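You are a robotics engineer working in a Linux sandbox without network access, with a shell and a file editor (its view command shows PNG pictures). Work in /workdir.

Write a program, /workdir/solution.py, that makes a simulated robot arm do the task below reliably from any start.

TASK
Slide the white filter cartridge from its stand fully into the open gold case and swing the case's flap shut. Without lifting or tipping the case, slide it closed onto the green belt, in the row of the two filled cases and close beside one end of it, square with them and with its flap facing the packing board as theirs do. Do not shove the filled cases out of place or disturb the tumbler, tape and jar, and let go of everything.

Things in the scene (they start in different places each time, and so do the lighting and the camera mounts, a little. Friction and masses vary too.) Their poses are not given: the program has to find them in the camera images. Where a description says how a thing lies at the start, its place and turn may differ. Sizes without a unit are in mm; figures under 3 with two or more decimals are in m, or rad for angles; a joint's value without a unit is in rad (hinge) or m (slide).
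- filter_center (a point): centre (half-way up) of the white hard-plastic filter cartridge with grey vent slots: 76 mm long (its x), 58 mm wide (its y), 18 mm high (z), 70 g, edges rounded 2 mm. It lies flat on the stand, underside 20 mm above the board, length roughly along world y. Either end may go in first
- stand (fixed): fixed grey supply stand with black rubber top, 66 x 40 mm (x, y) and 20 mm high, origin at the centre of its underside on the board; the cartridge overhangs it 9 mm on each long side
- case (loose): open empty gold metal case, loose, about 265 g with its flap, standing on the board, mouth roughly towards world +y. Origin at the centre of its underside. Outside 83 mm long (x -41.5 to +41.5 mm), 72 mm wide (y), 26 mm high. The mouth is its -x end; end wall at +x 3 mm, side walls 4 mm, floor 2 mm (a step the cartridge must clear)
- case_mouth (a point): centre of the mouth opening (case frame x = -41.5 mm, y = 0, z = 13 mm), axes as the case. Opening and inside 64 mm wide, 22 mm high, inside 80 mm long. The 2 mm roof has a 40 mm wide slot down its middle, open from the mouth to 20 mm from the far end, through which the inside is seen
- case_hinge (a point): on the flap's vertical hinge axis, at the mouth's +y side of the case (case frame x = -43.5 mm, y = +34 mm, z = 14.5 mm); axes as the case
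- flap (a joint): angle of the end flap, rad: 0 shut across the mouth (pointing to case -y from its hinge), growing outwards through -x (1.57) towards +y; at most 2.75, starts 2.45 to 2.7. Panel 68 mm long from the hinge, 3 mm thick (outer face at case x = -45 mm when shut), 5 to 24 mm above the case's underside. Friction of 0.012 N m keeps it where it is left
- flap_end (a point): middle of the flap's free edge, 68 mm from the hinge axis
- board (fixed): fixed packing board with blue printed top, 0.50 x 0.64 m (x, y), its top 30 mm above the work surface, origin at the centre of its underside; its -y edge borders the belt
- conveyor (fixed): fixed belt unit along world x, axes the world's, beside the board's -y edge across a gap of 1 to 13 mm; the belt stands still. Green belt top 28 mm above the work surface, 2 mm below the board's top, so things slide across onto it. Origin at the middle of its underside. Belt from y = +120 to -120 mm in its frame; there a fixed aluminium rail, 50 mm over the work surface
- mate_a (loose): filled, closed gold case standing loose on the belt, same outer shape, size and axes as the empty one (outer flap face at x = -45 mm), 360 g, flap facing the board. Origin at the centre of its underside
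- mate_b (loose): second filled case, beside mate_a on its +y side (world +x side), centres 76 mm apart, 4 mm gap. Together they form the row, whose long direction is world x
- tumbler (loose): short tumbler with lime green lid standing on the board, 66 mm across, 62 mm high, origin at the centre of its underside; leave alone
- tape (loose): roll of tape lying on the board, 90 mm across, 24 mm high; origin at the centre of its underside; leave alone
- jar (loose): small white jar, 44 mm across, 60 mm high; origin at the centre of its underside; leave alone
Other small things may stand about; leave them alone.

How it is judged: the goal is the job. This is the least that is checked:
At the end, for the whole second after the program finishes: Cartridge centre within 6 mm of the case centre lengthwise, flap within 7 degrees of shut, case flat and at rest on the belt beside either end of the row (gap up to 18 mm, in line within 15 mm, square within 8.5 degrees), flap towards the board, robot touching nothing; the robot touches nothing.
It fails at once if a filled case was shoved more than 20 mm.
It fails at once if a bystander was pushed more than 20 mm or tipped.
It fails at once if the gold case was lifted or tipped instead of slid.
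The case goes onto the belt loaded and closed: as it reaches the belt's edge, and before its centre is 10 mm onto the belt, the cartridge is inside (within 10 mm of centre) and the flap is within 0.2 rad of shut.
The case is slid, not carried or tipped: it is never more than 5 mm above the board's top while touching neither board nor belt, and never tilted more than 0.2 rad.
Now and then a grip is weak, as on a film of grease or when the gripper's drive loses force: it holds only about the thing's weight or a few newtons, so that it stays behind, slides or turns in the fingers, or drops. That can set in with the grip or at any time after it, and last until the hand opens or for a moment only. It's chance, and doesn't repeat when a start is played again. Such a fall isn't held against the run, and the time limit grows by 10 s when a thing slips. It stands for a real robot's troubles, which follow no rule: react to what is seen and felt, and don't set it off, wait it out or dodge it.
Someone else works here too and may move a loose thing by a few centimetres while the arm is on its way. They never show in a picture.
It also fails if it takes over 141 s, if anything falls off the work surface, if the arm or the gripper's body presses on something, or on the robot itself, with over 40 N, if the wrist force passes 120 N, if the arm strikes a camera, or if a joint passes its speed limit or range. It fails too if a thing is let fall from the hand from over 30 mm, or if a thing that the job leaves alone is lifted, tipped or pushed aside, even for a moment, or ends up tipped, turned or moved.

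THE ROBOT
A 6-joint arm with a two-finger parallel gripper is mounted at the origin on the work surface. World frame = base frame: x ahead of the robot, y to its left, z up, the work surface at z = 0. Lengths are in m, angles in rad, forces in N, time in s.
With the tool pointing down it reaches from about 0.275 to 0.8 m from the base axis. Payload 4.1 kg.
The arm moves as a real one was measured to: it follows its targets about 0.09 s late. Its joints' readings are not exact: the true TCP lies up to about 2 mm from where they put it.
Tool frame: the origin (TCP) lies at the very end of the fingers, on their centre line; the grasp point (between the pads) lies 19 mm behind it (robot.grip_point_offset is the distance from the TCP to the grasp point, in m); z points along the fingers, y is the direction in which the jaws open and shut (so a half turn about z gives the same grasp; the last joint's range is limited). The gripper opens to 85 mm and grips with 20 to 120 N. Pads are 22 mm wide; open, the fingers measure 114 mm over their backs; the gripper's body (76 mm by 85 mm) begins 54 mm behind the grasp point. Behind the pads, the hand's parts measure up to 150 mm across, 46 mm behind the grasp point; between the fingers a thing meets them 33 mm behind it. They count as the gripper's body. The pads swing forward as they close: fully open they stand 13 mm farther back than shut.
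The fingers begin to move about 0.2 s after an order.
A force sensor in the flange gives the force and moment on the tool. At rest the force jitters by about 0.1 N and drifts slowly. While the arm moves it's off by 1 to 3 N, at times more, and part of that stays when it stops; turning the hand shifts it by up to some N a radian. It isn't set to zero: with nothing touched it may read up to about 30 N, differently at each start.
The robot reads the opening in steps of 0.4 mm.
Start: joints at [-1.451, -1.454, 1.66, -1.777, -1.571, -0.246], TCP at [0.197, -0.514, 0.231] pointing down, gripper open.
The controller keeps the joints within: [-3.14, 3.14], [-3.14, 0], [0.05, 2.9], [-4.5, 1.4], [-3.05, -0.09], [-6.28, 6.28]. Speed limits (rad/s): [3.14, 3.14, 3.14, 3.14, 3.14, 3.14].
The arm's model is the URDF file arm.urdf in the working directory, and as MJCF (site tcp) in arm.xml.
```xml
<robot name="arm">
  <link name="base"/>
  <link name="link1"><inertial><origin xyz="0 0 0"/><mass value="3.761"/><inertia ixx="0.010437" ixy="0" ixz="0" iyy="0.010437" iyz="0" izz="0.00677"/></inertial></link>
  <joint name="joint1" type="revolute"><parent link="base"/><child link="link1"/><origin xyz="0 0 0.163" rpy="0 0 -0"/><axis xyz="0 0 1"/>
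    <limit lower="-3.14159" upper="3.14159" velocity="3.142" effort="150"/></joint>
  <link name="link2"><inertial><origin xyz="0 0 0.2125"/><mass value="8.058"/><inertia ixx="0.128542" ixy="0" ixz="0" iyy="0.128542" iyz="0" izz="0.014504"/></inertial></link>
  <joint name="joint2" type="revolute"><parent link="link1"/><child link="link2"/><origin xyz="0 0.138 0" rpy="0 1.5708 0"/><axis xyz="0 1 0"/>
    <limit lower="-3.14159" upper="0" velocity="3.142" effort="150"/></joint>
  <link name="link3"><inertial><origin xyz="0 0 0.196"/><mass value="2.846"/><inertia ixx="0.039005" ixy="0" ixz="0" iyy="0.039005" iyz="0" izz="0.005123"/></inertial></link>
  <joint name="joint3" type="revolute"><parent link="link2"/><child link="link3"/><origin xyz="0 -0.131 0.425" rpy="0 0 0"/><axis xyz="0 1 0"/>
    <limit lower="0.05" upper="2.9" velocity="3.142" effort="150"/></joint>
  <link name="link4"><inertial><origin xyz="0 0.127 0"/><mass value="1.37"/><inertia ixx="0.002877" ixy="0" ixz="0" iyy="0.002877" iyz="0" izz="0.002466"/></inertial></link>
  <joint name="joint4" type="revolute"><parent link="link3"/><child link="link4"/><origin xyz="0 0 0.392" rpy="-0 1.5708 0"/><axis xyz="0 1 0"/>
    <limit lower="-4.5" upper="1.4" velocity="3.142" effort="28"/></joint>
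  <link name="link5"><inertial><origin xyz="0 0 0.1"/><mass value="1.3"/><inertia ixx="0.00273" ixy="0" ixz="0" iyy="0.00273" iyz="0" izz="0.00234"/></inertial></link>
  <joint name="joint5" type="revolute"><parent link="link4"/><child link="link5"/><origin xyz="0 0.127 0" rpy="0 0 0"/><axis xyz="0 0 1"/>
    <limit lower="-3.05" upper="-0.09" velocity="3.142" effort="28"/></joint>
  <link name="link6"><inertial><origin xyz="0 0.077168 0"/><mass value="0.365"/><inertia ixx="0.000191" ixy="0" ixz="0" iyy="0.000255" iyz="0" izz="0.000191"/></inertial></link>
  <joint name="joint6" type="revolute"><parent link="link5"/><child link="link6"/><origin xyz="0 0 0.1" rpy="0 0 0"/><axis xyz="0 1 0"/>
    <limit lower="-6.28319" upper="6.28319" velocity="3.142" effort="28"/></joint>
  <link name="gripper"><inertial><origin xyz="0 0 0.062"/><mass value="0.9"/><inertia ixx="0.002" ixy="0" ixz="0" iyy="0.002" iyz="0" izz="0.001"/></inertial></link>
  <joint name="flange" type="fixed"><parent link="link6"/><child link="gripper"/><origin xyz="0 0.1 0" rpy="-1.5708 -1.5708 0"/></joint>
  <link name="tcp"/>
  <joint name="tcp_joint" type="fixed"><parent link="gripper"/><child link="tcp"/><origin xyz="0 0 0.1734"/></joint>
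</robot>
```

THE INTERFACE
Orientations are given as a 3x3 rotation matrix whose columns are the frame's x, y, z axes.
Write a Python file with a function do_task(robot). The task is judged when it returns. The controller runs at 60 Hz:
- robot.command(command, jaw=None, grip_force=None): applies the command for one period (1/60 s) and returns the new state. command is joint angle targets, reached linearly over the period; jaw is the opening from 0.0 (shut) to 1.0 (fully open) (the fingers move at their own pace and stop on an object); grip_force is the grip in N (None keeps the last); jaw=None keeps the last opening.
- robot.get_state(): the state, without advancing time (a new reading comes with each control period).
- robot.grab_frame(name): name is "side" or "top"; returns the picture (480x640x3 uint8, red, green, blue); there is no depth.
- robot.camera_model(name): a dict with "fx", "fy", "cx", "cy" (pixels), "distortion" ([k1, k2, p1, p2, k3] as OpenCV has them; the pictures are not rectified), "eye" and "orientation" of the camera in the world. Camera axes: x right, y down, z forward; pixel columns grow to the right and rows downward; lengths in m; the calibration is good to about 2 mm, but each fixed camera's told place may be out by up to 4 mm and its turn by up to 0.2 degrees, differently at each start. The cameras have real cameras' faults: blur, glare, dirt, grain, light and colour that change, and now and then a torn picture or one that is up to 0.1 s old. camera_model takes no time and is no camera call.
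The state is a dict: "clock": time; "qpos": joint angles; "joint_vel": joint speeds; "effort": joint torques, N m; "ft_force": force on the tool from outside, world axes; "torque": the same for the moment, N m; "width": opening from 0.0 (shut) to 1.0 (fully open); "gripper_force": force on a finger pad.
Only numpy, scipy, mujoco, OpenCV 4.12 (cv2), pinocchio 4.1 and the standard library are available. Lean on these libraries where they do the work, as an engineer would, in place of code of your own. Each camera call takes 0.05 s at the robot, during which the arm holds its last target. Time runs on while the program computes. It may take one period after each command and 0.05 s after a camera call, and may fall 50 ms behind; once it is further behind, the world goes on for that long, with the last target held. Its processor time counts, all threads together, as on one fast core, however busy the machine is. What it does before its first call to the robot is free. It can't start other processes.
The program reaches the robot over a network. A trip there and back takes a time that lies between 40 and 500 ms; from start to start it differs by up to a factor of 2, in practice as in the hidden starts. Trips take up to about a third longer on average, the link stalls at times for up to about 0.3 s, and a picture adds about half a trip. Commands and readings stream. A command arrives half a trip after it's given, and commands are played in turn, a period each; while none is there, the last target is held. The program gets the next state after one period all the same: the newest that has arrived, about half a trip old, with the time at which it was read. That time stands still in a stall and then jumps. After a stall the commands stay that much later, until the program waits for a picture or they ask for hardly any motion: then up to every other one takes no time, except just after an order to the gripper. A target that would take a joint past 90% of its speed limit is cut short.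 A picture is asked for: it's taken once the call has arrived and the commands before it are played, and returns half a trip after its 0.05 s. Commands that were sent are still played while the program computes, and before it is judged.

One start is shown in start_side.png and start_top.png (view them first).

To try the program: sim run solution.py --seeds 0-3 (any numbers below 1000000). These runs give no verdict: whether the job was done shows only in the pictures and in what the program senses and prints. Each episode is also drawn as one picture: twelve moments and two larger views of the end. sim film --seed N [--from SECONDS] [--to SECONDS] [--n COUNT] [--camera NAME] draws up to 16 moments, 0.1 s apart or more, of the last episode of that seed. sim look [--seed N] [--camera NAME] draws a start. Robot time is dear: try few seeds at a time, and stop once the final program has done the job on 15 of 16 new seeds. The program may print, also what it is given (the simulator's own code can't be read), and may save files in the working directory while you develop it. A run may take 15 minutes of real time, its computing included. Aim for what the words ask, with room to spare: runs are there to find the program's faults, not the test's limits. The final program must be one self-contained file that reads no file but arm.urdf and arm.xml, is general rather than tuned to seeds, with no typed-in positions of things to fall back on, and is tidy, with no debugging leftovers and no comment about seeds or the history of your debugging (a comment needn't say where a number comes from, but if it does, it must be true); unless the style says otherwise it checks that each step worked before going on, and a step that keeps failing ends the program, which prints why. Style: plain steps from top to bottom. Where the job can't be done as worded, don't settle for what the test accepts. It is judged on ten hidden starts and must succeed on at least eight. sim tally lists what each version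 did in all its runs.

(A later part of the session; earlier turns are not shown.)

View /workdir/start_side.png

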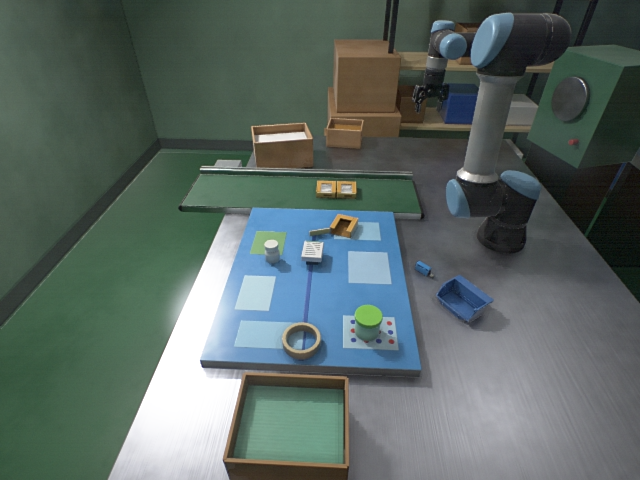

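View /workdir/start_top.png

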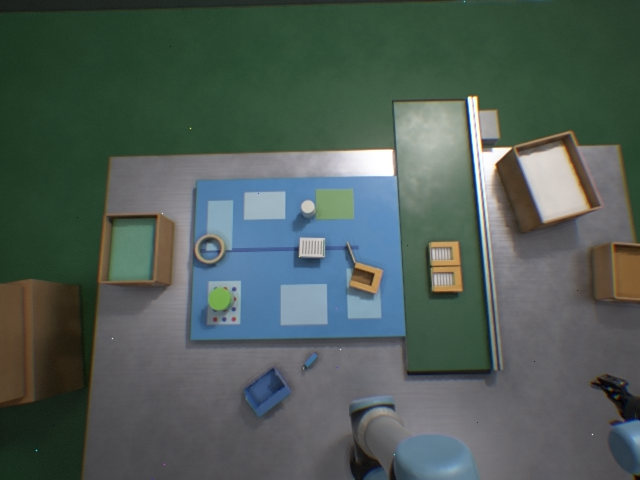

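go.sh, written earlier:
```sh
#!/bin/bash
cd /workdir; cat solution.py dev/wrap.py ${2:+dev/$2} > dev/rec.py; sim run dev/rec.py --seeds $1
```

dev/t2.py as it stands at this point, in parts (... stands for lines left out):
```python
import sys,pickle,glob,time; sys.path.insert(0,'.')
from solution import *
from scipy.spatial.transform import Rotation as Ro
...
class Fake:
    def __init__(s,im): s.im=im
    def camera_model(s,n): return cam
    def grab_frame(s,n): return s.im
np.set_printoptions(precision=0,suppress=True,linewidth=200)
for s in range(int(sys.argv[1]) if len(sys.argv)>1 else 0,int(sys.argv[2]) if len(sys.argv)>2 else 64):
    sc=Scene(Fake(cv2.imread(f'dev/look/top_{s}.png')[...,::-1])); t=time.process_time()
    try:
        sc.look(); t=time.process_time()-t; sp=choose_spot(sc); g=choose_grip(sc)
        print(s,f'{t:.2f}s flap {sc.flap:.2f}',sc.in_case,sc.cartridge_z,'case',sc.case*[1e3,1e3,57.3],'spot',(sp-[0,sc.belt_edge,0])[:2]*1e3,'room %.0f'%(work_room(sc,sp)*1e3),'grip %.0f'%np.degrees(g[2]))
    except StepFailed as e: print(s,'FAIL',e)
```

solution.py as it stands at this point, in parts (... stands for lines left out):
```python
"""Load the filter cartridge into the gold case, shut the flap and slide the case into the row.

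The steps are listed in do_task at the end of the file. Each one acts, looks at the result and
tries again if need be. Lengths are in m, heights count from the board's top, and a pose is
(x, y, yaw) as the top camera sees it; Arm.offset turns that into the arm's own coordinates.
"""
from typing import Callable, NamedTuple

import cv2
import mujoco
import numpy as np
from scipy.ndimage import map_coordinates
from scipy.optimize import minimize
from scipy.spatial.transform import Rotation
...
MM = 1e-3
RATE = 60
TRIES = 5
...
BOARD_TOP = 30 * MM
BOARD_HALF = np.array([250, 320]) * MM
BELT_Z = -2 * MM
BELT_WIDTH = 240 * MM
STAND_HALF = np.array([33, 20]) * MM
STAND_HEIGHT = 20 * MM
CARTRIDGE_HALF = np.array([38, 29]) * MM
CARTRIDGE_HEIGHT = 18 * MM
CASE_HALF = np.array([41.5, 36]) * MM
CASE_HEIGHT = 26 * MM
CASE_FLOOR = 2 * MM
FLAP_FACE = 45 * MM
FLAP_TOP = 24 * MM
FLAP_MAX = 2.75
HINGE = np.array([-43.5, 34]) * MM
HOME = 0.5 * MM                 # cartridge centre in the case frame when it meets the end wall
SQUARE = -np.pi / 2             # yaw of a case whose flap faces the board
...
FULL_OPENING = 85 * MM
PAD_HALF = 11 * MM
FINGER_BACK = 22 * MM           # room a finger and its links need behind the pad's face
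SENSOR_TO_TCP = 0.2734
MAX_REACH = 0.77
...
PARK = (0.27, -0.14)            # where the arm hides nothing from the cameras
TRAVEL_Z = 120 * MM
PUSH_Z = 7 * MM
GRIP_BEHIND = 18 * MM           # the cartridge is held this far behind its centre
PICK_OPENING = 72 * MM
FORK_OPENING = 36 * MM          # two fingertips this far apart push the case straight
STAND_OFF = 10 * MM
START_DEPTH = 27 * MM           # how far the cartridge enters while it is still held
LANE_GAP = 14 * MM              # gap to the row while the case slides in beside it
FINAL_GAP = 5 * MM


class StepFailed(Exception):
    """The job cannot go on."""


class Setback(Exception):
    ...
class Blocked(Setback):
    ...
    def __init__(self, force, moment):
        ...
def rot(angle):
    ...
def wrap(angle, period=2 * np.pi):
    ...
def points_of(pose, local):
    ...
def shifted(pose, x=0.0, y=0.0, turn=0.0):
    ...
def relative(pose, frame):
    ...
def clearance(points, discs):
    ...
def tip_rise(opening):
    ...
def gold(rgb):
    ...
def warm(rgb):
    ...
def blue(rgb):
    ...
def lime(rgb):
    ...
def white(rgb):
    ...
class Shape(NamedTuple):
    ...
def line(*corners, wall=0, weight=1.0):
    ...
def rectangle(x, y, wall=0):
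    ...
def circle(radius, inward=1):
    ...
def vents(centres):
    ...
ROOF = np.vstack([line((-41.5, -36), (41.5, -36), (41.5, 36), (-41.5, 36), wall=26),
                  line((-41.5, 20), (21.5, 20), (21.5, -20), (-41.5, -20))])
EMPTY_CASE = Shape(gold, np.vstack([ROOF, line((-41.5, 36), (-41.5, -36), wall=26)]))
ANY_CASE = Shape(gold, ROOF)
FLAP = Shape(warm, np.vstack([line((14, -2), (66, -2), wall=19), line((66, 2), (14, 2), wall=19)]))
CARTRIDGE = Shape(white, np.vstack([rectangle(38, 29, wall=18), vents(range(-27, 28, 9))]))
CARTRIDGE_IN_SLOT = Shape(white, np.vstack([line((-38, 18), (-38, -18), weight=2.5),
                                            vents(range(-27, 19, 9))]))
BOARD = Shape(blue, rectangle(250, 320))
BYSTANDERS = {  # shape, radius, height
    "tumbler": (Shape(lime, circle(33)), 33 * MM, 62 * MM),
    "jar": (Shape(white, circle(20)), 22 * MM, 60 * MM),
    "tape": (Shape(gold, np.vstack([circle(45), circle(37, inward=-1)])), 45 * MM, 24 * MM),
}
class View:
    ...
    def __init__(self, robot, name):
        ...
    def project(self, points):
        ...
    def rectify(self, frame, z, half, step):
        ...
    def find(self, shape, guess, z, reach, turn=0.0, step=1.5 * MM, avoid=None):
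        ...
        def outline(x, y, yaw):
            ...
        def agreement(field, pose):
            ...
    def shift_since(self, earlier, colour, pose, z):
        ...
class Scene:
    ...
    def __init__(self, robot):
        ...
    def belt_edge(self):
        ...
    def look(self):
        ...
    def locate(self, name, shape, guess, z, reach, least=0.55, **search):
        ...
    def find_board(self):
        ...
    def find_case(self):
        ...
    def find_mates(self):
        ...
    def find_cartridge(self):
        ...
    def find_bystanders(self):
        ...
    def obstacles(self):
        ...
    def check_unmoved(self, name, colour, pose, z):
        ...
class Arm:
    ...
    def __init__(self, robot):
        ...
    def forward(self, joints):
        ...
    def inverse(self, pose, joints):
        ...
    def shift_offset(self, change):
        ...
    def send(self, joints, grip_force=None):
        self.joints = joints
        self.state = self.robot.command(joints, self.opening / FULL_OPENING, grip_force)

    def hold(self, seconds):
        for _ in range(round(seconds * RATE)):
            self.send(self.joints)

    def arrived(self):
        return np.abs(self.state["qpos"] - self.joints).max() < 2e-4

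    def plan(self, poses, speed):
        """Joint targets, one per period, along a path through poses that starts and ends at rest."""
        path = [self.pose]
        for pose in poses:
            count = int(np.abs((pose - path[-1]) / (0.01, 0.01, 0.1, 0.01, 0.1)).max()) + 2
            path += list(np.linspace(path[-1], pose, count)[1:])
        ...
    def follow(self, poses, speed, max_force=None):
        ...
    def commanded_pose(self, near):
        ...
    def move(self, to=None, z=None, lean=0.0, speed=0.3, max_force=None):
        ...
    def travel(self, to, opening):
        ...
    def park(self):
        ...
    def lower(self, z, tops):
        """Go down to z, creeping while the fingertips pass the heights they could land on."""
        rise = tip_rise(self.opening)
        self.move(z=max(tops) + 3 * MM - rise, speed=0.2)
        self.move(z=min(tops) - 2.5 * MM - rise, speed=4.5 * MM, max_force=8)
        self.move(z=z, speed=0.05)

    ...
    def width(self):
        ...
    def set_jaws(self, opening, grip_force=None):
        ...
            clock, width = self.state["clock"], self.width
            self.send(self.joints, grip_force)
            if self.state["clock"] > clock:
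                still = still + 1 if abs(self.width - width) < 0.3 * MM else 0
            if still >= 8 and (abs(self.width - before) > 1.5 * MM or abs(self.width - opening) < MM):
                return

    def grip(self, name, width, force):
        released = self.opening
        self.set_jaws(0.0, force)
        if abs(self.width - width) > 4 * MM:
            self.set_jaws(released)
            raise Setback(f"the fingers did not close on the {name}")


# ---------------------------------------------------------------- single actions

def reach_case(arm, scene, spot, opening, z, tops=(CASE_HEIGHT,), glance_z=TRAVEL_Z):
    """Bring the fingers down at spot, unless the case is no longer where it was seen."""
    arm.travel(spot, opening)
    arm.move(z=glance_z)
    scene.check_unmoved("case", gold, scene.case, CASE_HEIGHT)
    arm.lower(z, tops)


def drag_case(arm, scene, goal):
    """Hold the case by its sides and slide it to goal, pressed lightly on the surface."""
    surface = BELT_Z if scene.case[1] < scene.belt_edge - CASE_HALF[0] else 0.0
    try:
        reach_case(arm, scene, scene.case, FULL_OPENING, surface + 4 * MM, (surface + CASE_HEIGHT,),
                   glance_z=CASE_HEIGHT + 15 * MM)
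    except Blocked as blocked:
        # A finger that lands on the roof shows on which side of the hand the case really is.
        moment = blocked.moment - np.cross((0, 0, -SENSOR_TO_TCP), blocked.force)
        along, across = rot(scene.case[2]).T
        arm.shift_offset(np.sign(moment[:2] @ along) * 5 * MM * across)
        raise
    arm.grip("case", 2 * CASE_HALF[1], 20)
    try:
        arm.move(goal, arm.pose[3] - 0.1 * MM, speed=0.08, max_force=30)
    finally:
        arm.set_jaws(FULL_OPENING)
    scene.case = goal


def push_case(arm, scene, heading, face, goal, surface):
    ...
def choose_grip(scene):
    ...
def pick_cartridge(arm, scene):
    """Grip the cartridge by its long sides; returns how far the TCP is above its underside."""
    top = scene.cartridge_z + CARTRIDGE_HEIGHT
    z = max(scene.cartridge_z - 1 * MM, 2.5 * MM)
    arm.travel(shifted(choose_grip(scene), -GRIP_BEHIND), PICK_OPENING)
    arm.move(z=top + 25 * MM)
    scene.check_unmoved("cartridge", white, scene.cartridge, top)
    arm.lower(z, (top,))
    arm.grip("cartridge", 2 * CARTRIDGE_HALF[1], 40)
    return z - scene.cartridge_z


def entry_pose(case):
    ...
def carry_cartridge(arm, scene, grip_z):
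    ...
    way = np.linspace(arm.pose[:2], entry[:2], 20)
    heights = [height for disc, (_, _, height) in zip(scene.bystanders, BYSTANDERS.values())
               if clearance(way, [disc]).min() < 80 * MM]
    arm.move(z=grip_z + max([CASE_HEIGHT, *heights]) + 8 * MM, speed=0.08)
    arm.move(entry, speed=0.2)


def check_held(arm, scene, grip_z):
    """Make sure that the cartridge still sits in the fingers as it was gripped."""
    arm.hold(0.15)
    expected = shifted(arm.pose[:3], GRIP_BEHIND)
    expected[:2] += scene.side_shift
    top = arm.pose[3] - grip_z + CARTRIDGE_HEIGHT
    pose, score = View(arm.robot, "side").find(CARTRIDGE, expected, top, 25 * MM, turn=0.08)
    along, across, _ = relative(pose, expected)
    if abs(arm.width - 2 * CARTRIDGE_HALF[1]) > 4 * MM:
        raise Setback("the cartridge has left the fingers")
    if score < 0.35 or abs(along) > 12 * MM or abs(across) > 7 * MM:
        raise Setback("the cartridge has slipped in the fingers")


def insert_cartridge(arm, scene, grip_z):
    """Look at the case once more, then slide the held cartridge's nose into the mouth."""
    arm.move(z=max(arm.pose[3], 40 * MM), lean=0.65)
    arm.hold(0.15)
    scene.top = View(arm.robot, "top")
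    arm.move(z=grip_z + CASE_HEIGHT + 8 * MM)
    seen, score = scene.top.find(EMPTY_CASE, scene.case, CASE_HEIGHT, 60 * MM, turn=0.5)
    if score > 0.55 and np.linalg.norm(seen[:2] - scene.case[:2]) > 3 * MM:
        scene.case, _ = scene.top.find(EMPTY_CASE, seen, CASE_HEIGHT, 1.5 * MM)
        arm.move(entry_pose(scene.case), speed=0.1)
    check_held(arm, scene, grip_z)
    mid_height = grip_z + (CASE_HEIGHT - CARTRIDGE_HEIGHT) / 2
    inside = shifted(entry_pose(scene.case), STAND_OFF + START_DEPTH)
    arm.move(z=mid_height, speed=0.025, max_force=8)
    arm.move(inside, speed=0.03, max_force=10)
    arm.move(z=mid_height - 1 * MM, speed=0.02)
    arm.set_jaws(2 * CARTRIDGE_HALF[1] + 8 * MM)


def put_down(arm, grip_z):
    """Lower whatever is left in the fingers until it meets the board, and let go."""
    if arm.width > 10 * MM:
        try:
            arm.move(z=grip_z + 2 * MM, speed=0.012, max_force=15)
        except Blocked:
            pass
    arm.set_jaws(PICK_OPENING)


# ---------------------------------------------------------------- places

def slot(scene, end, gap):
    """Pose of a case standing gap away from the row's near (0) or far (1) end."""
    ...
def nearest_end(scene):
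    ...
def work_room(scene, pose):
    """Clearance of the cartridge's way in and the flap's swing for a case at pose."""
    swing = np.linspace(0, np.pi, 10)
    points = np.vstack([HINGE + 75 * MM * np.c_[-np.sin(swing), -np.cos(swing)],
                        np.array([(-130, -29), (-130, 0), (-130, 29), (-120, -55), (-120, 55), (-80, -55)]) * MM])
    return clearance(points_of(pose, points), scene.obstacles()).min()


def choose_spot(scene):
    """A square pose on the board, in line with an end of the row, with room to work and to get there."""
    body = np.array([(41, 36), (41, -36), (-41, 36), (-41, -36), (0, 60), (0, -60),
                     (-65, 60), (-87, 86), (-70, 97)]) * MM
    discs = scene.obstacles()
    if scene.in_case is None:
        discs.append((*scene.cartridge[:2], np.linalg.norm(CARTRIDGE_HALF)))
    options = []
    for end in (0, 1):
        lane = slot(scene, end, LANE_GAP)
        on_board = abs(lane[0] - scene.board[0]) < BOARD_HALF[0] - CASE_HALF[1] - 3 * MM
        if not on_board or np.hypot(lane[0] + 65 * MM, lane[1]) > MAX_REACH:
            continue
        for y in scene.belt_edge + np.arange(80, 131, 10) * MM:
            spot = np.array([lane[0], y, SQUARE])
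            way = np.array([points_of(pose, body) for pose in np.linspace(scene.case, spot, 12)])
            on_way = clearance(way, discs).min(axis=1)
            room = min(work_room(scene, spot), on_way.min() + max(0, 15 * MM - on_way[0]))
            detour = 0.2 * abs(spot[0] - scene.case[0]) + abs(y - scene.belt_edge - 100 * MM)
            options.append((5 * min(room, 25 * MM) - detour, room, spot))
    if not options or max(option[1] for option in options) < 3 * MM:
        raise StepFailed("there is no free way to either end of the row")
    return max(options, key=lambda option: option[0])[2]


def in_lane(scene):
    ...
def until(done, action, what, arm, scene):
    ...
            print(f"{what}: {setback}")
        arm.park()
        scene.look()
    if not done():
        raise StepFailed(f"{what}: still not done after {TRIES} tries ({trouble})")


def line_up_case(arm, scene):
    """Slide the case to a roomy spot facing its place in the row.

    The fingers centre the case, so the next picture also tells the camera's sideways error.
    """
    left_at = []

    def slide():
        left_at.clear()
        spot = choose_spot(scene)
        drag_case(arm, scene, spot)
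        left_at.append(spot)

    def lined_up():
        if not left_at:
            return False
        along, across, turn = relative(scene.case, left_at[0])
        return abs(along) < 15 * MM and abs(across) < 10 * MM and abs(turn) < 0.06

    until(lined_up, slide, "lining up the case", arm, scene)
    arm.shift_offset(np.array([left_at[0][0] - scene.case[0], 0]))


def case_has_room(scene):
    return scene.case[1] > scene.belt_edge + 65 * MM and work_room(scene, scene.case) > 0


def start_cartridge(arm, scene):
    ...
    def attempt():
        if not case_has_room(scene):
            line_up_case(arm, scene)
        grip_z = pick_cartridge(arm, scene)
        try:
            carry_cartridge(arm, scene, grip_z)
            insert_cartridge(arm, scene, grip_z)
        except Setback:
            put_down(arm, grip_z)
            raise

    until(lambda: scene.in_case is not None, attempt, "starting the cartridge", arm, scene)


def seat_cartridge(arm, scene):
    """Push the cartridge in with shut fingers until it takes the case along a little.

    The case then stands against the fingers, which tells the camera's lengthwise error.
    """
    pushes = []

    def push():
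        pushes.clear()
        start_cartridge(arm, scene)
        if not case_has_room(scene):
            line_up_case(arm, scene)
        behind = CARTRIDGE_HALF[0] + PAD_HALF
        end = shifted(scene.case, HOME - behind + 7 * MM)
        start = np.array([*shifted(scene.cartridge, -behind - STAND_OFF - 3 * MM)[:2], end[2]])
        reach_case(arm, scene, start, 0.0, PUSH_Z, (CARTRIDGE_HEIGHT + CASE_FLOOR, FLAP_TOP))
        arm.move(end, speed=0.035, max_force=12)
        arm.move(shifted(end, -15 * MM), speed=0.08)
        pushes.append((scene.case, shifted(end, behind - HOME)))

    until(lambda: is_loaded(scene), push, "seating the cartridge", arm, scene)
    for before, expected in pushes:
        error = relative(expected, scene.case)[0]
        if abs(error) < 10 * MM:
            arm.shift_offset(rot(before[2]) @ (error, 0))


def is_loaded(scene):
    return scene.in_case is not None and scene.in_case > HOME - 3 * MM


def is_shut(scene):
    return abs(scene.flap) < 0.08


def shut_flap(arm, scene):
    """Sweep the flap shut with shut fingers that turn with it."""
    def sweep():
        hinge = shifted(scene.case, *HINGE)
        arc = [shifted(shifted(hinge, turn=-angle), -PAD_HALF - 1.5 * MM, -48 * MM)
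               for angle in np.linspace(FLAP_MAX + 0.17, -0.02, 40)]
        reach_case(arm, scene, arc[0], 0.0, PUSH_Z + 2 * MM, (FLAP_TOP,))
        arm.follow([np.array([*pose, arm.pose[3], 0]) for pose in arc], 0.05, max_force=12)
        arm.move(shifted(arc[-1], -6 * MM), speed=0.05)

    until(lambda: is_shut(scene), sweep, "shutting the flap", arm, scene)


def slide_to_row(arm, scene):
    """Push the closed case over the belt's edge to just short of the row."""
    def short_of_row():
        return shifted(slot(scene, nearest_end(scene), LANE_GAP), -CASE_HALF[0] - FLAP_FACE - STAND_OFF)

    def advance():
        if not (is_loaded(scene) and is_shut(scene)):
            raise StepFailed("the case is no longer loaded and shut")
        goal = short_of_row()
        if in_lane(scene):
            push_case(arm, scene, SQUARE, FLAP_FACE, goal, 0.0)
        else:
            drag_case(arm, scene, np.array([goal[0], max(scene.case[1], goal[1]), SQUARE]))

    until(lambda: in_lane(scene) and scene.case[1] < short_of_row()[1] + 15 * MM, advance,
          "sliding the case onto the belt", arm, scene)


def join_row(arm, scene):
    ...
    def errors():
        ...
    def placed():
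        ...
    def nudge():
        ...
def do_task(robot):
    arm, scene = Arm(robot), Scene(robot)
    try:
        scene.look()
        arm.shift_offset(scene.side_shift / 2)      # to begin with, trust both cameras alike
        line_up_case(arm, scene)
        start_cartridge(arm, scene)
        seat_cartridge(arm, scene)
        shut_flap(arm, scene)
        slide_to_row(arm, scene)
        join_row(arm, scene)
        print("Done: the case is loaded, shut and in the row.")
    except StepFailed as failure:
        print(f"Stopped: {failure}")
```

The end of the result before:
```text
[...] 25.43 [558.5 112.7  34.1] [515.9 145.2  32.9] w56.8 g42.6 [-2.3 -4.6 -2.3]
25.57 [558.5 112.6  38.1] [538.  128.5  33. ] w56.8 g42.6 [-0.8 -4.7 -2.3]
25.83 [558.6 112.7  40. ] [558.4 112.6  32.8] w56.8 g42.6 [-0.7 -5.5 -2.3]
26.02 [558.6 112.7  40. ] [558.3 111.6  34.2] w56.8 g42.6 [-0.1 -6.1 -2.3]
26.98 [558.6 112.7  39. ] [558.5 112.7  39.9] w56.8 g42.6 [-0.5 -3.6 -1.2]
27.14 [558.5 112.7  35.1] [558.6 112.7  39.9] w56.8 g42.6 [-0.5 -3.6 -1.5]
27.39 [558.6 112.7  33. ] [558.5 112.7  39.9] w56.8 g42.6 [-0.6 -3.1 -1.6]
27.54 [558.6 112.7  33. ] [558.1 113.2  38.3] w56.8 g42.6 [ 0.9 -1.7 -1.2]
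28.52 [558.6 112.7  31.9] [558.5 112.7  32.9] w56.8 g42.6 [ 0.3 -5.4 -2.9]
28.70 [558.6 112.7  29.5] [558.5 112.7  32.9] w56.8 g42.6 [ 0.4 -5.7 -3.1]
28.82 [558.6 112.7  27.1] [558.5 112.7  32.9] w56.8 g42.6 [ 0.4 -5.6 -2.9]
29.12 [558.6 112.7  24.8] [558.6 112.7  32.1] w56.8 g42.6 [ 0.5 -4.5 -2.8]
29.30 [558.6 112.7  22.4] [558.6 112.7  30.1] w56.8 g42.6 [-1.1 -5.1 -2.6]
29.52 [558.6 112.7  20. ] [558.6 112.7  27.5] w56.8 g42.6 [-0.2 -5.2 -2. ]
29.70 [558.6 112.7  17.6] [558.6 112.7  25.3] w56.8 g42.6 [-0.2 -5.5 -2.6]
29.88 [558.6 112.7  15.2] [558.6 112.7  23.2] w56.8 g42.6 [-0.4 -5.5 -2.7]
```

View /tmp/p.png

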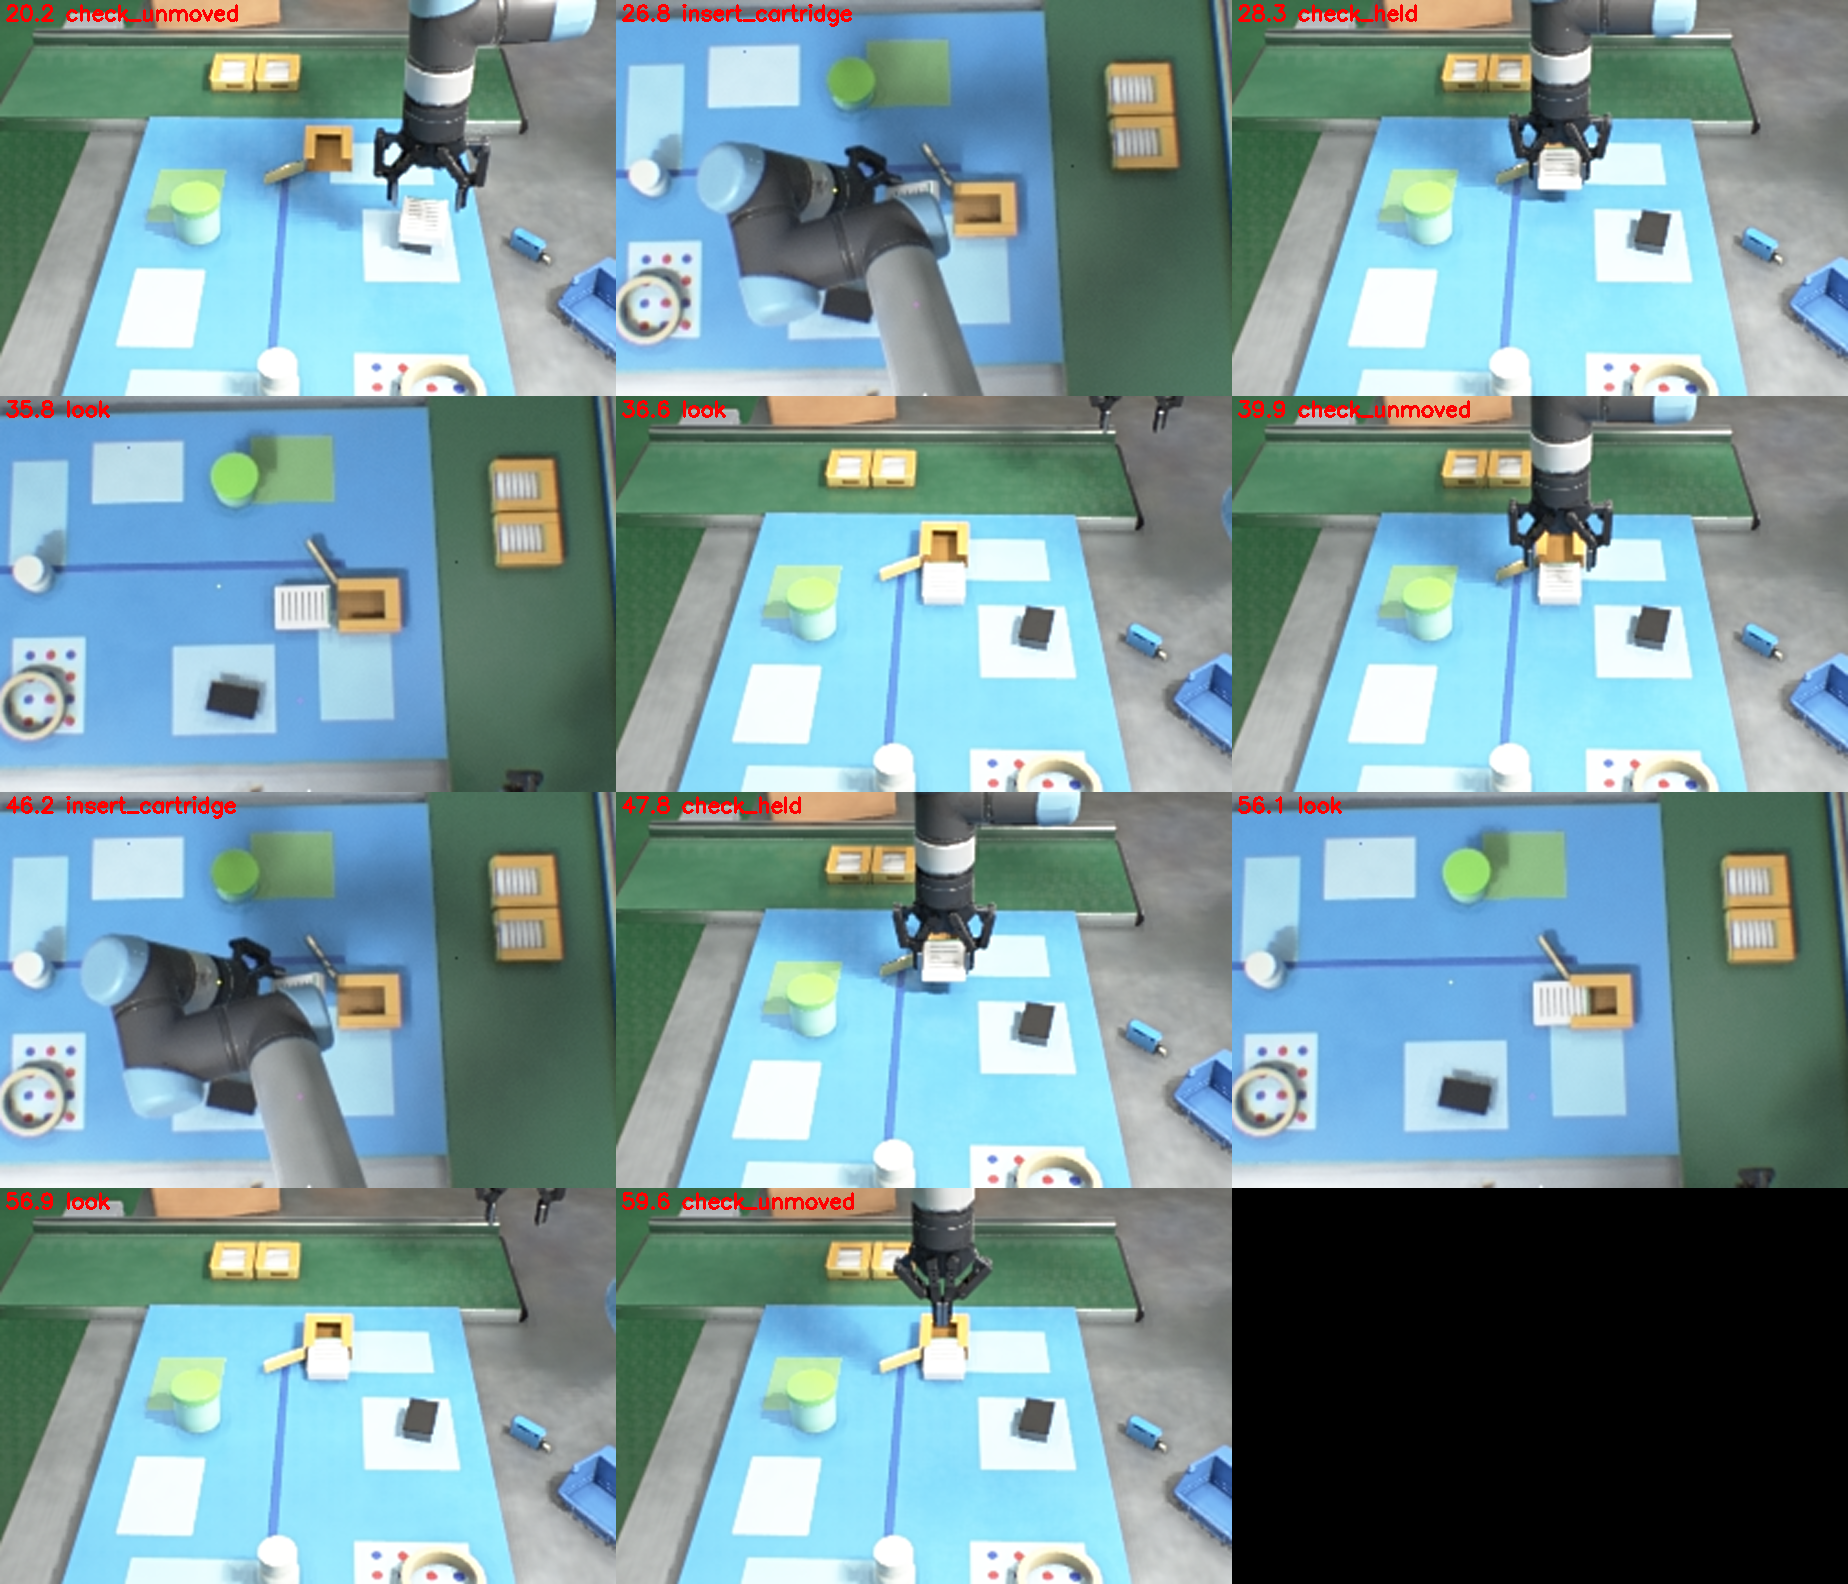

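```bash
cd /workdir; cat > /tmp/ed.py <<'E'
import re
s=open('solution.py').read()
def rep(a,b):
    global s
    assert s.count(a)==1,(s.count(a),a); s=s.replace(a,b)
def func(name,new,indent=''):
    global s
    m=re.search(rf'^{indent}def {name}\(.*?(?=^\n\n\S|^\n{indent}(?:def |@)|\Z)' if indent else rf'^def {name}\(.*?(?=^\n\n\S|\Z)',s,re.S|re.M)
    assert m,name; s=s[:m.start()]+new.lstrip('\n')+s[m.end():]
def save(): open('solution.py','w').write(s)
E
cat > /tmp/e2.py <<'E'
exec(open('/tmp/ed.py').read())
rep('''LANE_GAP = 14 * MM              # gap to the row while the case slides in beside it
FINAL_GAP = 5 * MM''','''ROW_GAP = 7 * MM''')
rep('''    def arrived(self):
        return np.abs(self.state["qpos"] - self.joints).max() < 2e-4

''','')
func('follow','''
    def follow(self, poses, speed, max_force=None, wait=False):
        """Move through poses; with wait, until the late readings show the end reached too.

        If the force changes by more than max_force, go back to the start and raise Blocked.
        """
        start, targets = self.pose, self.plan(poses, speed)
        rest_force, rest_moment = self.state["ft_force"], self.state["torque"]
        for tick in range(len(targets) + (2 * RATE if wait else 0)):
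            self.send(targets[min(tick, len(targets) - 1)])
            force = self.state["ft_force"] - rest_force
            if max_force and np.linalg.norm(force) > max_force:
                moment = self.state["torque"] - rest_moment
                self.pose = self.commanded_pose(start)
                self.follow([start], 0.08)
                raise Blocked(force, moment)
            if tick >= len(targets) and np.abs(self.state["qpos"] - self.joints).max() < 4e-4:
                break
        self.pose = np.array(poses[-1])
''','    ')
func('move','''
    def move(self, to=None, z=None, lean=0.0, speed=0.3, **guard):
        goal = np.array([*(self.pose[:3] if to is None else to), self.pose[3] if z is None else z, lean])
        if not np.allclose(goal, self.pose):
            self.follow([goal], speed, **guard)
''','    ')
rep("speed=4.5 * MM, max_force=8)","speed=4.5 * MM, max_force=8, wait=True)")
func('set_jaws','''
    def release(self, opening):
        self.opening = opening
        self.hold(0.5)
''','    ')
func('grip','''
    def grip(self, name, width, force):
        """Close until the fingers have stopped, and check that they hold something this wide."""
        released, self.opening, still = self.opening, 0.0, 0
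        for _ in range(2 * RATE):
            clock, before = self.state["clock"], self.width
            self.send(self.joints, force)
            if self.state["clock"] > clock:
                still = still + 1 if abs(self.width - before) < 0.3 * MM else 0
            if still >= 8 and self.width < released - 2 * MM:
                break
        if abs(self.width - width) > 4 * MM:
            self.release(released)
            raise Setback(f"the fingers did not close on the {name}")
''','    ')
s=s.replace('arm.set_jaws(','arm.release(')
rep('''def drag_case(arm, scene, goal):
    """Hold the case by its sides and slide it to goal, pressed lightly on the surface."""''','''def drag_case(arm, scene, *route):
    """Hold the case by its sides and slide it through the poses of route, pressed lightly down."""''')
rep('''        arm.move(goal, arm.pose[3] - 0.1 * MM, speed=0.08, max_force=30)
''','''        for pose in route:
            arm.move(pose, surface + 3.9 * MM, speed=0.09, max_force=30)
        arm.hold(0.1)
''')
rep("    scene.case = goal\n","    scene.case = route[-1]\n")
func('push_case','''
def push_case(arm, scene, heading, face, goal):
    """Push the case with two fingertips along heading until its centre is level with goal.

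    face is the distance from the case's centre to the face that is pushed. Just before the case
    draws alongside the row, the push pauses to make sure that the row is still where it was seen.
    """
    surface = surface_under(scene, scene.case)
    centre = np.array([*scene.case[:2], heading])
    touch = shifted(centre, -face - PAD_HALF)
    distance = relative(goal, centre)[0]
    reach_case(arm, scene, shifted(touch, -STAND_OFF), FORK_OPENING, PUSH_Z + surface,
               (FLAP_TOP + surface, CASE_HEIGHT + surface))
    arm.move(shifted(touch, min(distance, 2 * MM)), speed=0.03)
    short_of_row = distance - CASE_HALF[0] - FLAP_FACE - STAND_OFF
    try:
        if heading == SQUARE and short_of_row > 2 * MM:
            arm.move(shifted(touch, short_of_row), speed=0.055, max_force=15)
            scene.check_unmoved("row", gold, scene.mates[nearest_end(scene)], CASE_HEIGHT + BELT_Z)
        arm.move(shifted(touch, distance), speed=0.055, max_force=15)
    finally:
        scene.case = np.array([*shifted(arm.pose[:3], face + PAD_HALF)[:2], scene.case[2]])
        arm.move(shifted(arm.pose[:3], -5 * MM), speed=0.05)
''')
rep("    surface = BELT_Z if scene.case[1] < scene.belt_edge - CASE_HALF[0] else 0.0\n","    surface = surface_under(scene, scene.case)\n")
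rep('''def reach_case(''','''def surface_under(scene, case):
    return BELT_Z if case[1] < scene.belt_edge - CASE_HALF[0] else 0.0


def reach_case(''')
func('check_held','''
def check_held(arm, scene, grip_z):
    """Make sure that the cartridge's nose, seen between the fingers, has neither sunk nor slid."""
    arm.hold(0.15)
    view = View(arm.robot, "side")
    if abs(arm.width - 2 * CARTRIDGE_HALF[1]) > 4 * MM:
        raise Setback("the cartridge has left the fingers")
    nose = shifted(arm.pose[:3], GRIP_BEHIND + CARTRIDGE_HALF[0]) + (*scene.side_shift, 0)
    rgb, _ = view.rectify(nose, arm.pose[3] - grip_z + CARTRIDGE_HEIGHT, (60, 12), MM)
    fall = np.convolve(white(rgb).mean(axis=1), np.repeat([-1, 1], 18), "valid")
    nose_error = (fall.argmax() - len(fall) // 2) * MM
    if abs(nose_error) > 12 * MM:
        raise Setback("the cartridge has slipped in the fingers")
''')
rep("speed=0.025, max_force=8)","speed=0.03, max_force=8, wait=True)")
rep("2 * CARTRIDGE_HALF[1], 40)","2 * CARTRIDGE_HALF[1], 30)")
func('put_down','''
def put_down(arm, grip_z):
    """Lower whatever is left in the fingers until it meets the board, and let go."""
    if arm.width > 10 * MM:
        with suppress(Blocked):
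            arm.move(z=grip_z + 12 * MM, speed=0.02, max_force=25)
            arm.move(z=grip_z + 2 * MM, speed=6 * MM, max_force=25)
    arm.release(PICK_OPENING)
''')
rep("from typing import","from contextlib import suppress\nfrom typing import")
func('slot','''
def slot(scene, end):
    """The case's place beside the row's near (0) or far (1) end."""
    mate = scene.mates[end]
    return np.array([mate[0] + (2 * end - 1) * (2 * CASE_HALF[1] + ROW_GAP), mate[1], SQUARE])
''')
func('choose_spot','''
def choose_route(scene):
    """A way to a square pose on the board that faces an end of the row and leaves room to work."""
    body = np.array([(41, 36), (41, -36), (-41, 36), (-41, -36), (0, 60), (0, -60),
                     (-65, 60), (-87, 86), (-70, 97)]) * MM
    discs = scene.obstacles()
    if scene.in_case is None:
        discs.append((*scene.cartridge[:2], np.linalg.norm(CARTRIDGE_HALF)))
    options = []
    for x, row_y, _ in (slot(scene, 0), slot(scene, 1)):
        on_board = abs(x - scene.board[0]) < BOARD_HALF[0] - CASE_HALF[1]
        if not on_board or np.hypot(x + 65 * MM, row_y) > MAX_REACH:
            continue
        for y in scene.belt_edge + np.arange(80, 131, 10) * MM:
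            spot, corner = np.array([x, y, SQUARE]), np.array([scene.case[0], y, scene.case[2]])
            for route in ([spot], [corner, spot]):
                poses = np.vstack([np.linspace(a, b, 10) for a, b in zip([scene.case, *route], route)])
                on_way = clearance(np.array([points_of(pose, body) for pose in poses]), discs).min(axis=1)
                room = min(work_room(scene, spot), on_way.min() + max(0, 15 * MM - on_way[0]))
                effort = 0.2 * abs(x - scene.case[0]) + abs(y - scene.belt_edge - 0.1) + 0.01 * len(route)
                if room > 3 * MM:
                    options.append((5 * min(room, 25 * MM) - effort, route))
    if not options:
        raise StepFailed("there is no free way to either end of the row")
    return max(options, key=lambda option: option[0])[1]
''')
func('in_lane','''
def gap_to_row(scene):
    end = nearest_end(scene)
    return ROW_GAP + (2 * end - 1) * (scene.case[0] - slot(scene, end)[0])
''')
rep('''        spot = choose_spot(scene)
        drag_case(arm, scene, spot)
        left_at.append(spot)
''','''        drag_case(arm, scene, *choose_route(scene))
        left_at.append(scene.case)
''')
func('seat_cartridge','''
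def seat_cartridge(arm, scene):
    """Push the cartridge in with shut fingers until it takes the case along a little.

    The cartridge stops where the fingers did, which tells the camera's lengthwise error.
    """
    behind = CARTRIDGE_HALF[0] + PAD_HALF

    def push():
        start_cartridge(arm, scene)
        if not case_has_room(scene):
            line_up_case(arm, scene)
        end = shifted(scene.case, HOME - behind + 8 * MM)
        start = np.array([*shifted(scene.cartridge, -behind - STAND_OFF - 3 * MM)[:2], end[2]])
        reach_case(arm, scene, start, 0.0, PUSH_Z, (CARTRIDGE_HEIGHT + CASE_FLOOR, FLAP_TOP))
        arm.move(end, speed=0.04, max_force=12)
        arm.hold(0.1)
        arm.move(shifted(end, -15 * MM), speed=0.08)
        return shifted(end, behind)

    def calibrate(pushed_to):
        error = relative(pushed_to, scene.case)[0] - (scene.in_case or 0.0)
        if scene.in_case is not None and abs(error) < 12 * MM:
            arm.shift_offset(rot(scene.case[2]) @ (error, 0))

    until(lambda: is_loaded(scene), push, "seating the cartridge", arm, scene, calibrate)
''')
func('until','''
def until(done, action, what, arm, scene, learn=None):
    """Act and look again until done() holds; give up after a few tries.

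    learn is given what a completed action returned, once the scene has been looked at again.
    """
    for _ in range(TRIES):
        if done():
            return
        try:
            outcome, trouble = action(), "the result was not good enough"
        except Setback as setback:
            outcome, trouble = None, setback
            print(f"{what}: {setback}")
        arm.park()
        scene.look()
        if learn and outcome is not None:
            learn(outcome)
    if not done():
        raise StepFailed(f"{what}: still not done after {TRIES} tries ({trouble})")
''')
func('line_up_case','''
def line_up_case(arm, scene):
    """Slide the case to a roomy spot facing its place in the row.

    The fingers centre the case, so the next picture also tells the camera's sideways error.
    """
    arrived = False

    def slide():
        route = choose_route(scene)
        drag_case(arm, scene, *route)
        return route[-1]

    def calibrate(spot):
        nonlocal arrived
        along, across, turn = relative(scene.case, spot)
        arrived = abs(along) < 15 * MM and abs(across) < 10 * MM and abs(turn) < 0.06
        if arrived:
            arm.shift_offset(np.array([spot[0] - scene.case[0], 0]))

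    until(lambda: arrived, slide, "lining up the case", arm, scene, calibrate)
''')
rep("0.05, max_force=12)","0.065, max_force=12)")
func('slide_to_row','''
def slide_into_row(arm, scene):
    """Push the closed case over the belt's edge and into line beside the row."""
    def past_slot():
        return relative(scene.case, slot(scene, nearest_end(scene)))[0]

    def advance():
        check_packed(scene)
        goal = slot(scene, nearest_end(scene))
        in_lane = 4 * MM < gap_to_row(scene) < 30 * MM and abs(wrap(scene.case[2] - SQUARE)) < 0.12
        if past_slot() > 0:
            push_case(arm, scene, SQUARE + np.pi, CASE_HALF[0], goal)
        elif in_lane or past_slot() > -CASE_HALF[0] - FLAP_FACE:
            push_case(arm, scene, SQUARE, FLAP_FACE, goal)
        else:
            drag_case(arm, scene, np.array([goal[0], scene.case[1], SQUARE]))

    until(lambda: abs(past_slot()) < 6 * MM, advance, "sliding the case into the row", arm, scene)
''')
func('join_row','''
def close_up(arm, scene):
    """Push the case sideways up to the row if it is not yet close and square."""
    end = nearest_end(scene)

    def nudge():
        goal = slot(scene, end)
        goal[0] -= (2 * end - 1) * 2 * MM
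        push_case(arm, scene, -np.pi * end, CASE_HALF[1], goal)

    until(lambda: gap_to_row(scene) < 10 * MM and abs(wrap(scene.case[2] - SQUARE)) < 0.07, nudge,
          "closing up to the row", arm, scene)
    check_packed(scene)
''')
rep('''def shut_flap(''','''def check_packed(scene):
    if not (is_loaded(scene) and is_shut(scene)):
        raise StepFailed("the case no longer looks loaded and shut")


def shut_flap(''')
rep("        slide_to_row(arm, scene)\n        join_row(arm, scene)","        slide_into_row(arm, scene)\n        close_up(arm, scene)")
save()
E
python3 /tmp/e2.py && sed -i 's/sp=choose_spot(sc)/rt=choose_route(sc); sp=rt[-1]/; s/,sc.in_case,/,len(rt),sc.in_case,/' dev/t2.py && python3 dev/t2.py 26 28
cat >> dev/wrap.py <<'E'
_ch = check_held
def check_held(*a):
    def tr(fr, ev, arg):
        if fr.f_code is not _ch.__code__: return None
        def loc(fr, ev, arg):
            if ev == 'return': _say('    nose', fr.f_locals.get('nose_error'), np.round(fr.f_locals['fall'][::6]/18) if 'fall' in fr.f_locals else '')
            return loc
        return loc
    _sys.settrace(tr)
    try: _ch(*a)
    finally: _sys.settrace(None)
E
dev/go.sh 2-5
```

```text
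26 1.27s flap 2.51 1 None 0.02 case [491. 152. -82.] spot [504. 100.] room 147 grip -66
27 1.27s flap 2.56 2 None 0.02 case [618. 149. -70.] spot [654.  90.] room 27 grip -100
seed 2: ran (88.21 s, 3.6 s of it while the program computed)
  peaks (forces smoothed over 0.04 s; joint_speed as a share of its limit): {'wrist_N': 12.15, 'joint_speed': 0.57}; upsets: ['case was moved 19 mm at 3.6 s']
  printed:
    [   2.0] case (447.2 -12.3 -123.6) flap 2.60 cart (647.8 295.4 -105.2) in None row (428.1 -226.9) (505.7 -226.7) ESE[0.93] FAP[0.92] ASE[0.91, 0.9] CGE[0.93, 0.9, 0.93] COT[0.22]
    [   2.0]     offset [0.4 1.5]
    [   4.9]     glance 18.1
    lining up the case: the case has been moved
    [   8.4] case (463.9 -21.3 -123.6) flap 2.60 cart (647.8 295.3 -105.2) in None row (428.0 -226.8) (505.7 -226.6) ESE[0.91] FAP[0.93] ASE[0.91, 0.89] COT[0.31] CGE[0.9, 0.93]
    [  19.9] case (589.9 0.3 -90.6) flap 2.60 cart (647.8 295.4 -105.1) in None row (428.1 -226.7) (505.8 -226.7) ESE[0.96] FAP[0.93] ASE[0.91, 0.88] COT[0.4] CGE[0.9, 0.93]
    [  19.9]     offset [-4.8  1.5]
    [  29.9]     insert_cartridge (0.1 -0.1 0.5) 0.94
    [  30.6]     nose -0.008 [15. 29. 47. 57. 73. 83. 93. 73. 42. 17.  5.  3. -2.  0.  5.]
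    [  38.2] case (590.0 -0.1 -90.6) flap 2.60 cart (590.7 53.3 -92.1) in -53.4 row (428.0 -226.8) (505.7 -226.7) ESE[0.89] FAP[0.92] ASE[0.92, 0.89] COT[0.88]
    [  50.0] case (589.9 -6.8 -90.7) flap 2.59 cart (590.0 -6.5 -90.6) in -0.3 row (428.1 -226.7) (505.8 -226.8) ASE[0.92, 0.92, 0.89] FAP[0.93] COT[0.66]
    [  50.0]     offset [-4.8 -0.5]
    [  62.2] case (590.1 -7.5 -90.0) flap 0.00 cart (589.9 -8.4 -90.1) in 0.9 row (428.1 -226.7) (505.7 -226.8) ASE[0.92, 0.9, 0.89] FAP[0.65] COT[0.9]
    [  70.9]     glance 4.0
    [  76.5] case (589.5 -228.3 -90.0) flap 0.03 cart (588.7 -228.0 -91.1) in -0.4 row (428.1 -226.7) (505.8 -226.8) ASE[0.93, 0.9, 0.86] FAP[0.67] COT[0.77]
    [  86.6] case (583.8 -228.2 -89.9) flap 0.03 cart (582.7 -227.8 -90.9) in -0.3 row (428.1 -226.7) (505.2 -226.9) ASE[0.88, 0.92, 0.84] FAP[0.68] COT[0.79]
    Done: the case is loaded, shut and in the row.
    log 3979494
seed 3: ran (104.72 s, 5.56 s of it while the program computed)
  peaks (forces smoothed over 0.04 s; joint_speed as a share of its limit): {'wrist_N': 5.98, 'joint_speed': 0.55}; upsets: ['case was moved 25 mm at 3.5 s']
  printed:
    [   1.9] case (545.4 118.3 -59.3) flap 2.69 cart (549.6 374.9 -85.7) in None row (552.1 -242.1) (629.6 -242.0) ESE[0.96] FAP[0.96] ASE[0.94, 0.79] CGE[0.92, 0.9, 0.92] COT[0.28]
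    [   1.9]     offset [-0.7  0.5]
    [   5.0]     glance 26.0
    lining up the case: the case has been moved
    [   8.6] case (532.7 139.9 -59.3) flap 2.70 cart (549.6 374.9 -85.6) in None row (552.1 -242.2) (629.6 -242.0) ESE[0.94] FAP[0.95] ASE[0.94, 0.79] COT[0.31] CGE[0.91, 0.93]
    [  20.0] case (472.9 -1.2 -90.2) flap 2.68 cart (549.6 374.9 -85.6) in None row (552.1 -242.2) (629.6 -242.0) ESE[0.94] FAP[0.94] ASE[0.94, 0.79] COT[0.41] CGE[0.91, 0.93]
    [  20.0]     offset [-0.5  0.5]
    [  29.9]     insert_cartridge (-0.1 -0.1 0.2) 0.95
    [  30.4]     nose -0.035 [49. 56. 51. 30. 24. 26. 42. 36. 30. 25. 32. 25. 10. -6. -9.]
    starting the cartridge: the cartridge has slipped in the fingers
    [  37.6] case (472.9 -1.2 -90.3) flap 2.69 cart (473.0 88.5 -90.5) in None row (552.1 -242.2) (629.6 -242.0) ESE[0.96] FAP[0.94] ASE[0.94, 0.79] COT[0.39] CGE[0.89, 0.93]
    [  46.1]     insert_cartridge (-0.0 -0.1 0.2) 0.95
    [  46.7]     nose -0.034 [53. 57. 55. 29. 29. 31. 46. 38. 26. 17. 19. 20. 12.  2. -4.]
    starting the cartridge: the cartridge has slipped in the fingers
    [  53.9] case (472.8 -1.2 -90.1) flap 2.69 cart (473.1 88.4 -90.2) in None row (552.1 -242.2) (629.6 -242.1) ESE[0.96] FAP[0.94] ASE[0.94, 0.78] COT[0.38] CGE[0.89, 0.93]
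    [  62.5]     insert_cartridge (-0.0 -0.1 0.1) 0.95
    [  63.0]     nose -0.034 [48. 54. 55. 34. 30. 29. 44. 39. 28. 17. 17. 19. 16.  6. -2.]
    starting the cartridge: the cartridge has slipped in the fingers
    [  70.3] case (472.9 -1.2 -90.2) flap 2.69 cart (472.9 88.5 -90.2) in None row (552.1 -242.2) (629.5 -242.0) ESE[0.96] FAP[0.94] ASE[0.94, 0.79] COT[0.39] CGE[0.89, 0.93]
    [  78.9]     insert_cartridge (0.0 -0.1 0.1) 0.95
    [  79.5]     nose -0.034 [50. 56. 57. 32. 28. 28. 44. 39. 29. 18. 16. 17. 13.  6. -2.]
    starting the cartridge: the cartridge has slipped in the fingers
    [  86.8] case (472.9 -1.2 -90.1) flap 2.68 cart (473.0 88.5 -90.2) in None row (552.1 -242.2) (629.6 -242.0) ESE[0.96] FAP[0.94] ASE[0.94, 0.79] COT[0.41] CGE[0.89, 0.93]
    [  95.4]     insert_cartridge (0.0 -0.1 0.1) 0.95
    [  96.0]     nose -0.033 [48. 55. 58. 34. 29. 28. 45. 39. 28. 16. 16. 18. 13.  5. -3.]
    starting the cartridge: the cartridge has slipped in the fingers
    [ 103.2] case (472.9 -1.1 -90.2) flap 2.68 cart (473.0 88.5 -90.2) in None row (552.1 -242.2) (629.6 -242.0) ESE[0.96] FAP[0.94] ASE[0.94, 0.79] COT[0.37] CGE[0.89, 0.93]
    Stopped: starting the cartridge: still not done after 5 tries (the cartridge has slipped in the fingers)
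    log 4110427
seed 4: ran (78.28 s, 2.91 s of it while the program computed)
  peaks (forces smoothed over 0.04 s; joint_speed as a share of its limit): {'wrist_N': 12.37, 'joint_speed': 0.57}
  printed:
    [   1.8] case (501.9 -8.2 -96.9) flap 2.54 cart (660.5 276.1 -98.0) in None row (415.7 -224.3) (493.0 -224.6) ESE[0.88] FAP[0.92] ASE[0.96, 0.92] CGE[0.91, 0.88, 0.91] COT[0.42]
    [   1.8]     offset [1.8 1.8]
    [  13.2] case (569.4 -1.3 -90.4) flap 2.55 cart (660.5 276.1 -98.0) in None row (415.7 -224.2) (493.1 -224.6) ESE[0.97] FAP[0.93] ASE[0.96, 0.92] COT[0.31] CGE[0.88, 0.91]
    [  13.2]     offset [4.4 1.8]
    [  22.7]     insert_cartridge (-0.1 0.0 -0.2) 0.97
    [  23.3]     nose -0.003 [-1. -2. -3. -1.  8. 23. 36. 38. 30. 17.  7. -1. -5. -3.  2.]
    [  30.3] case (569.3 -1.0 -90.5) flap 2.54 cart (569.9 52.9 -94.3) in -53.9 row (415.7 -224.2) (493.1 -224.6) ESE[0.9] FAP[0.91] ASE[0.96, 0.92] COT[0.92]
    [  41.8] case (568.7 -8.2 -90.6) flap 2.55 cart (568.8 -8.7 -90.7) in 0.5 row (415.7 -224.2) (493.1 -224.6) ASE[0.94, 0.96, 0.92] FAP[0.91] COT[0.93]
    [  41.8]     offset [4.4 1.1]
    [  53.5] case (568.7 -9.3 -90.3) flap 0.03 cart (569.0 -9.4 -90.7) in 0.1 row (415.7 -224.1) (493.1 -224.6) ASE[0.96, 0.96, 0.92] FAP[0.61] COT[0.85]
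    [  55.8]     glance 2.8
    [  62.9] case (571.7 -9.3 -90.3) flap 0.02 cart (571.8 -9.5 -90.7) in 0.2 row (415.7 -224.2) (493.1 -224.6) ASE[0.96, 0.96, 0.92] FAP[0.6] COT[0.85]
    [  71.4]     glance 4.0
    [  76.8] case (571.1 -225.1 -90.2) flap -0.23 cart (570.1 -215.4 -91.1) in -9.7 row (415.7 -224.2) (492.7 -224.6) ASE[0.91, 0.96, 0.91] FAP[0.4] COT[0.73]
    Stopped: the case no longer looks loaded and shut
    log 3886120
seed 5: ran (73.04 s, 2.77 s of it while the program computed)
  peaks (forces smoothed over 0.04 s; joint_speed as a share of its limit): {'wrist_N': 5.68, 'joint_speed': 0.57}
  printed:
    [   2.2] case (594.0 68.7 -79.3) flap 2.66 cart (590.3 251.4 -130.6) in None row (471.5 -231.5) (548.9 -231.8) ESE[0.97] FAP[0.96] ASE[0.95, 0.86] CGE[0.95, 0.92, 0.95] COT[0.36]
    [   2.2]     offset [ 1.2 -0.7]
    [  14.3] case (627.4 0.9 -90.2) flap 2.65 cart (590.3 251.4 -130.6) in None row (471.5 -231.4) (548.9 -231.7) ESE[0.97] FAP[0.91] ASE[0.95, 0.85] COT[0.37] CGE[0.92, 0.95]
    [  14.3]     offset [ 1.8 -0.7]
    [  24.0]     insert_cartridge (0.1 -0.2 0.0) 0.96
    [  24.7]     nose -0.003 [  4.  13.  16.  17.  29.  70. 115. 125.  87.  42.   8.  -4. -11.  -8.
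       6.]
    [  32.3] case (627.3 0.4 -89.9) flap 2.67 cart (625.8 53.7 -91.7) in -53.3 row (471.5 -231.5) (548.9 -231.7) ESE[0.91] FAP[0.93] ASE[0.95, 0.85] COT[0.71]
    [  34.4]     glance 4.0
    [  44.5] case (627.2 -8.3 -90.1) flap 2.65 cart (628.4 -8.6 -90.5) in 0.3 row (471.5 -231.4) (548.9 -231.7) ASE[0.94, 0.95, 0.86] FAP[0.91] COT[0.88]
    [  44.5]     offset [ 1.8 -0.1]
    [  56.8] case (627.2 -9.2 -90.0) flap -0.02 cart (628.5 -9.7 -89.6) in 0.5 row (471.5 -231.5) (548.9 -231.7) ASE[0.96, 0.95, 0.86] FAP[0.64] COT[0.84]
    [  71.4] case (626.7 -231.9 -90.3) flap -0.02 cart (627.1 -231.9 -88.5) in -0.0 row (471.5 -231.5) (548.6 -231.7) ASE[0.81, 0.95, 0.8] FAP[0.64] COT[0.84]
    Done: the case is loaded, shut and in the row.
    log 3971327
seed 2 drawn, picture: /workdir/pics/film_10_2.png
seed 3 drawn, picture: /workdir/pics/film_10_3.png
seed 4 drawn, picture: /workdir/pics/film_10_4.png
seed 5 drawn, picture: /workdir/pics/film_10_5.png
4 run
```

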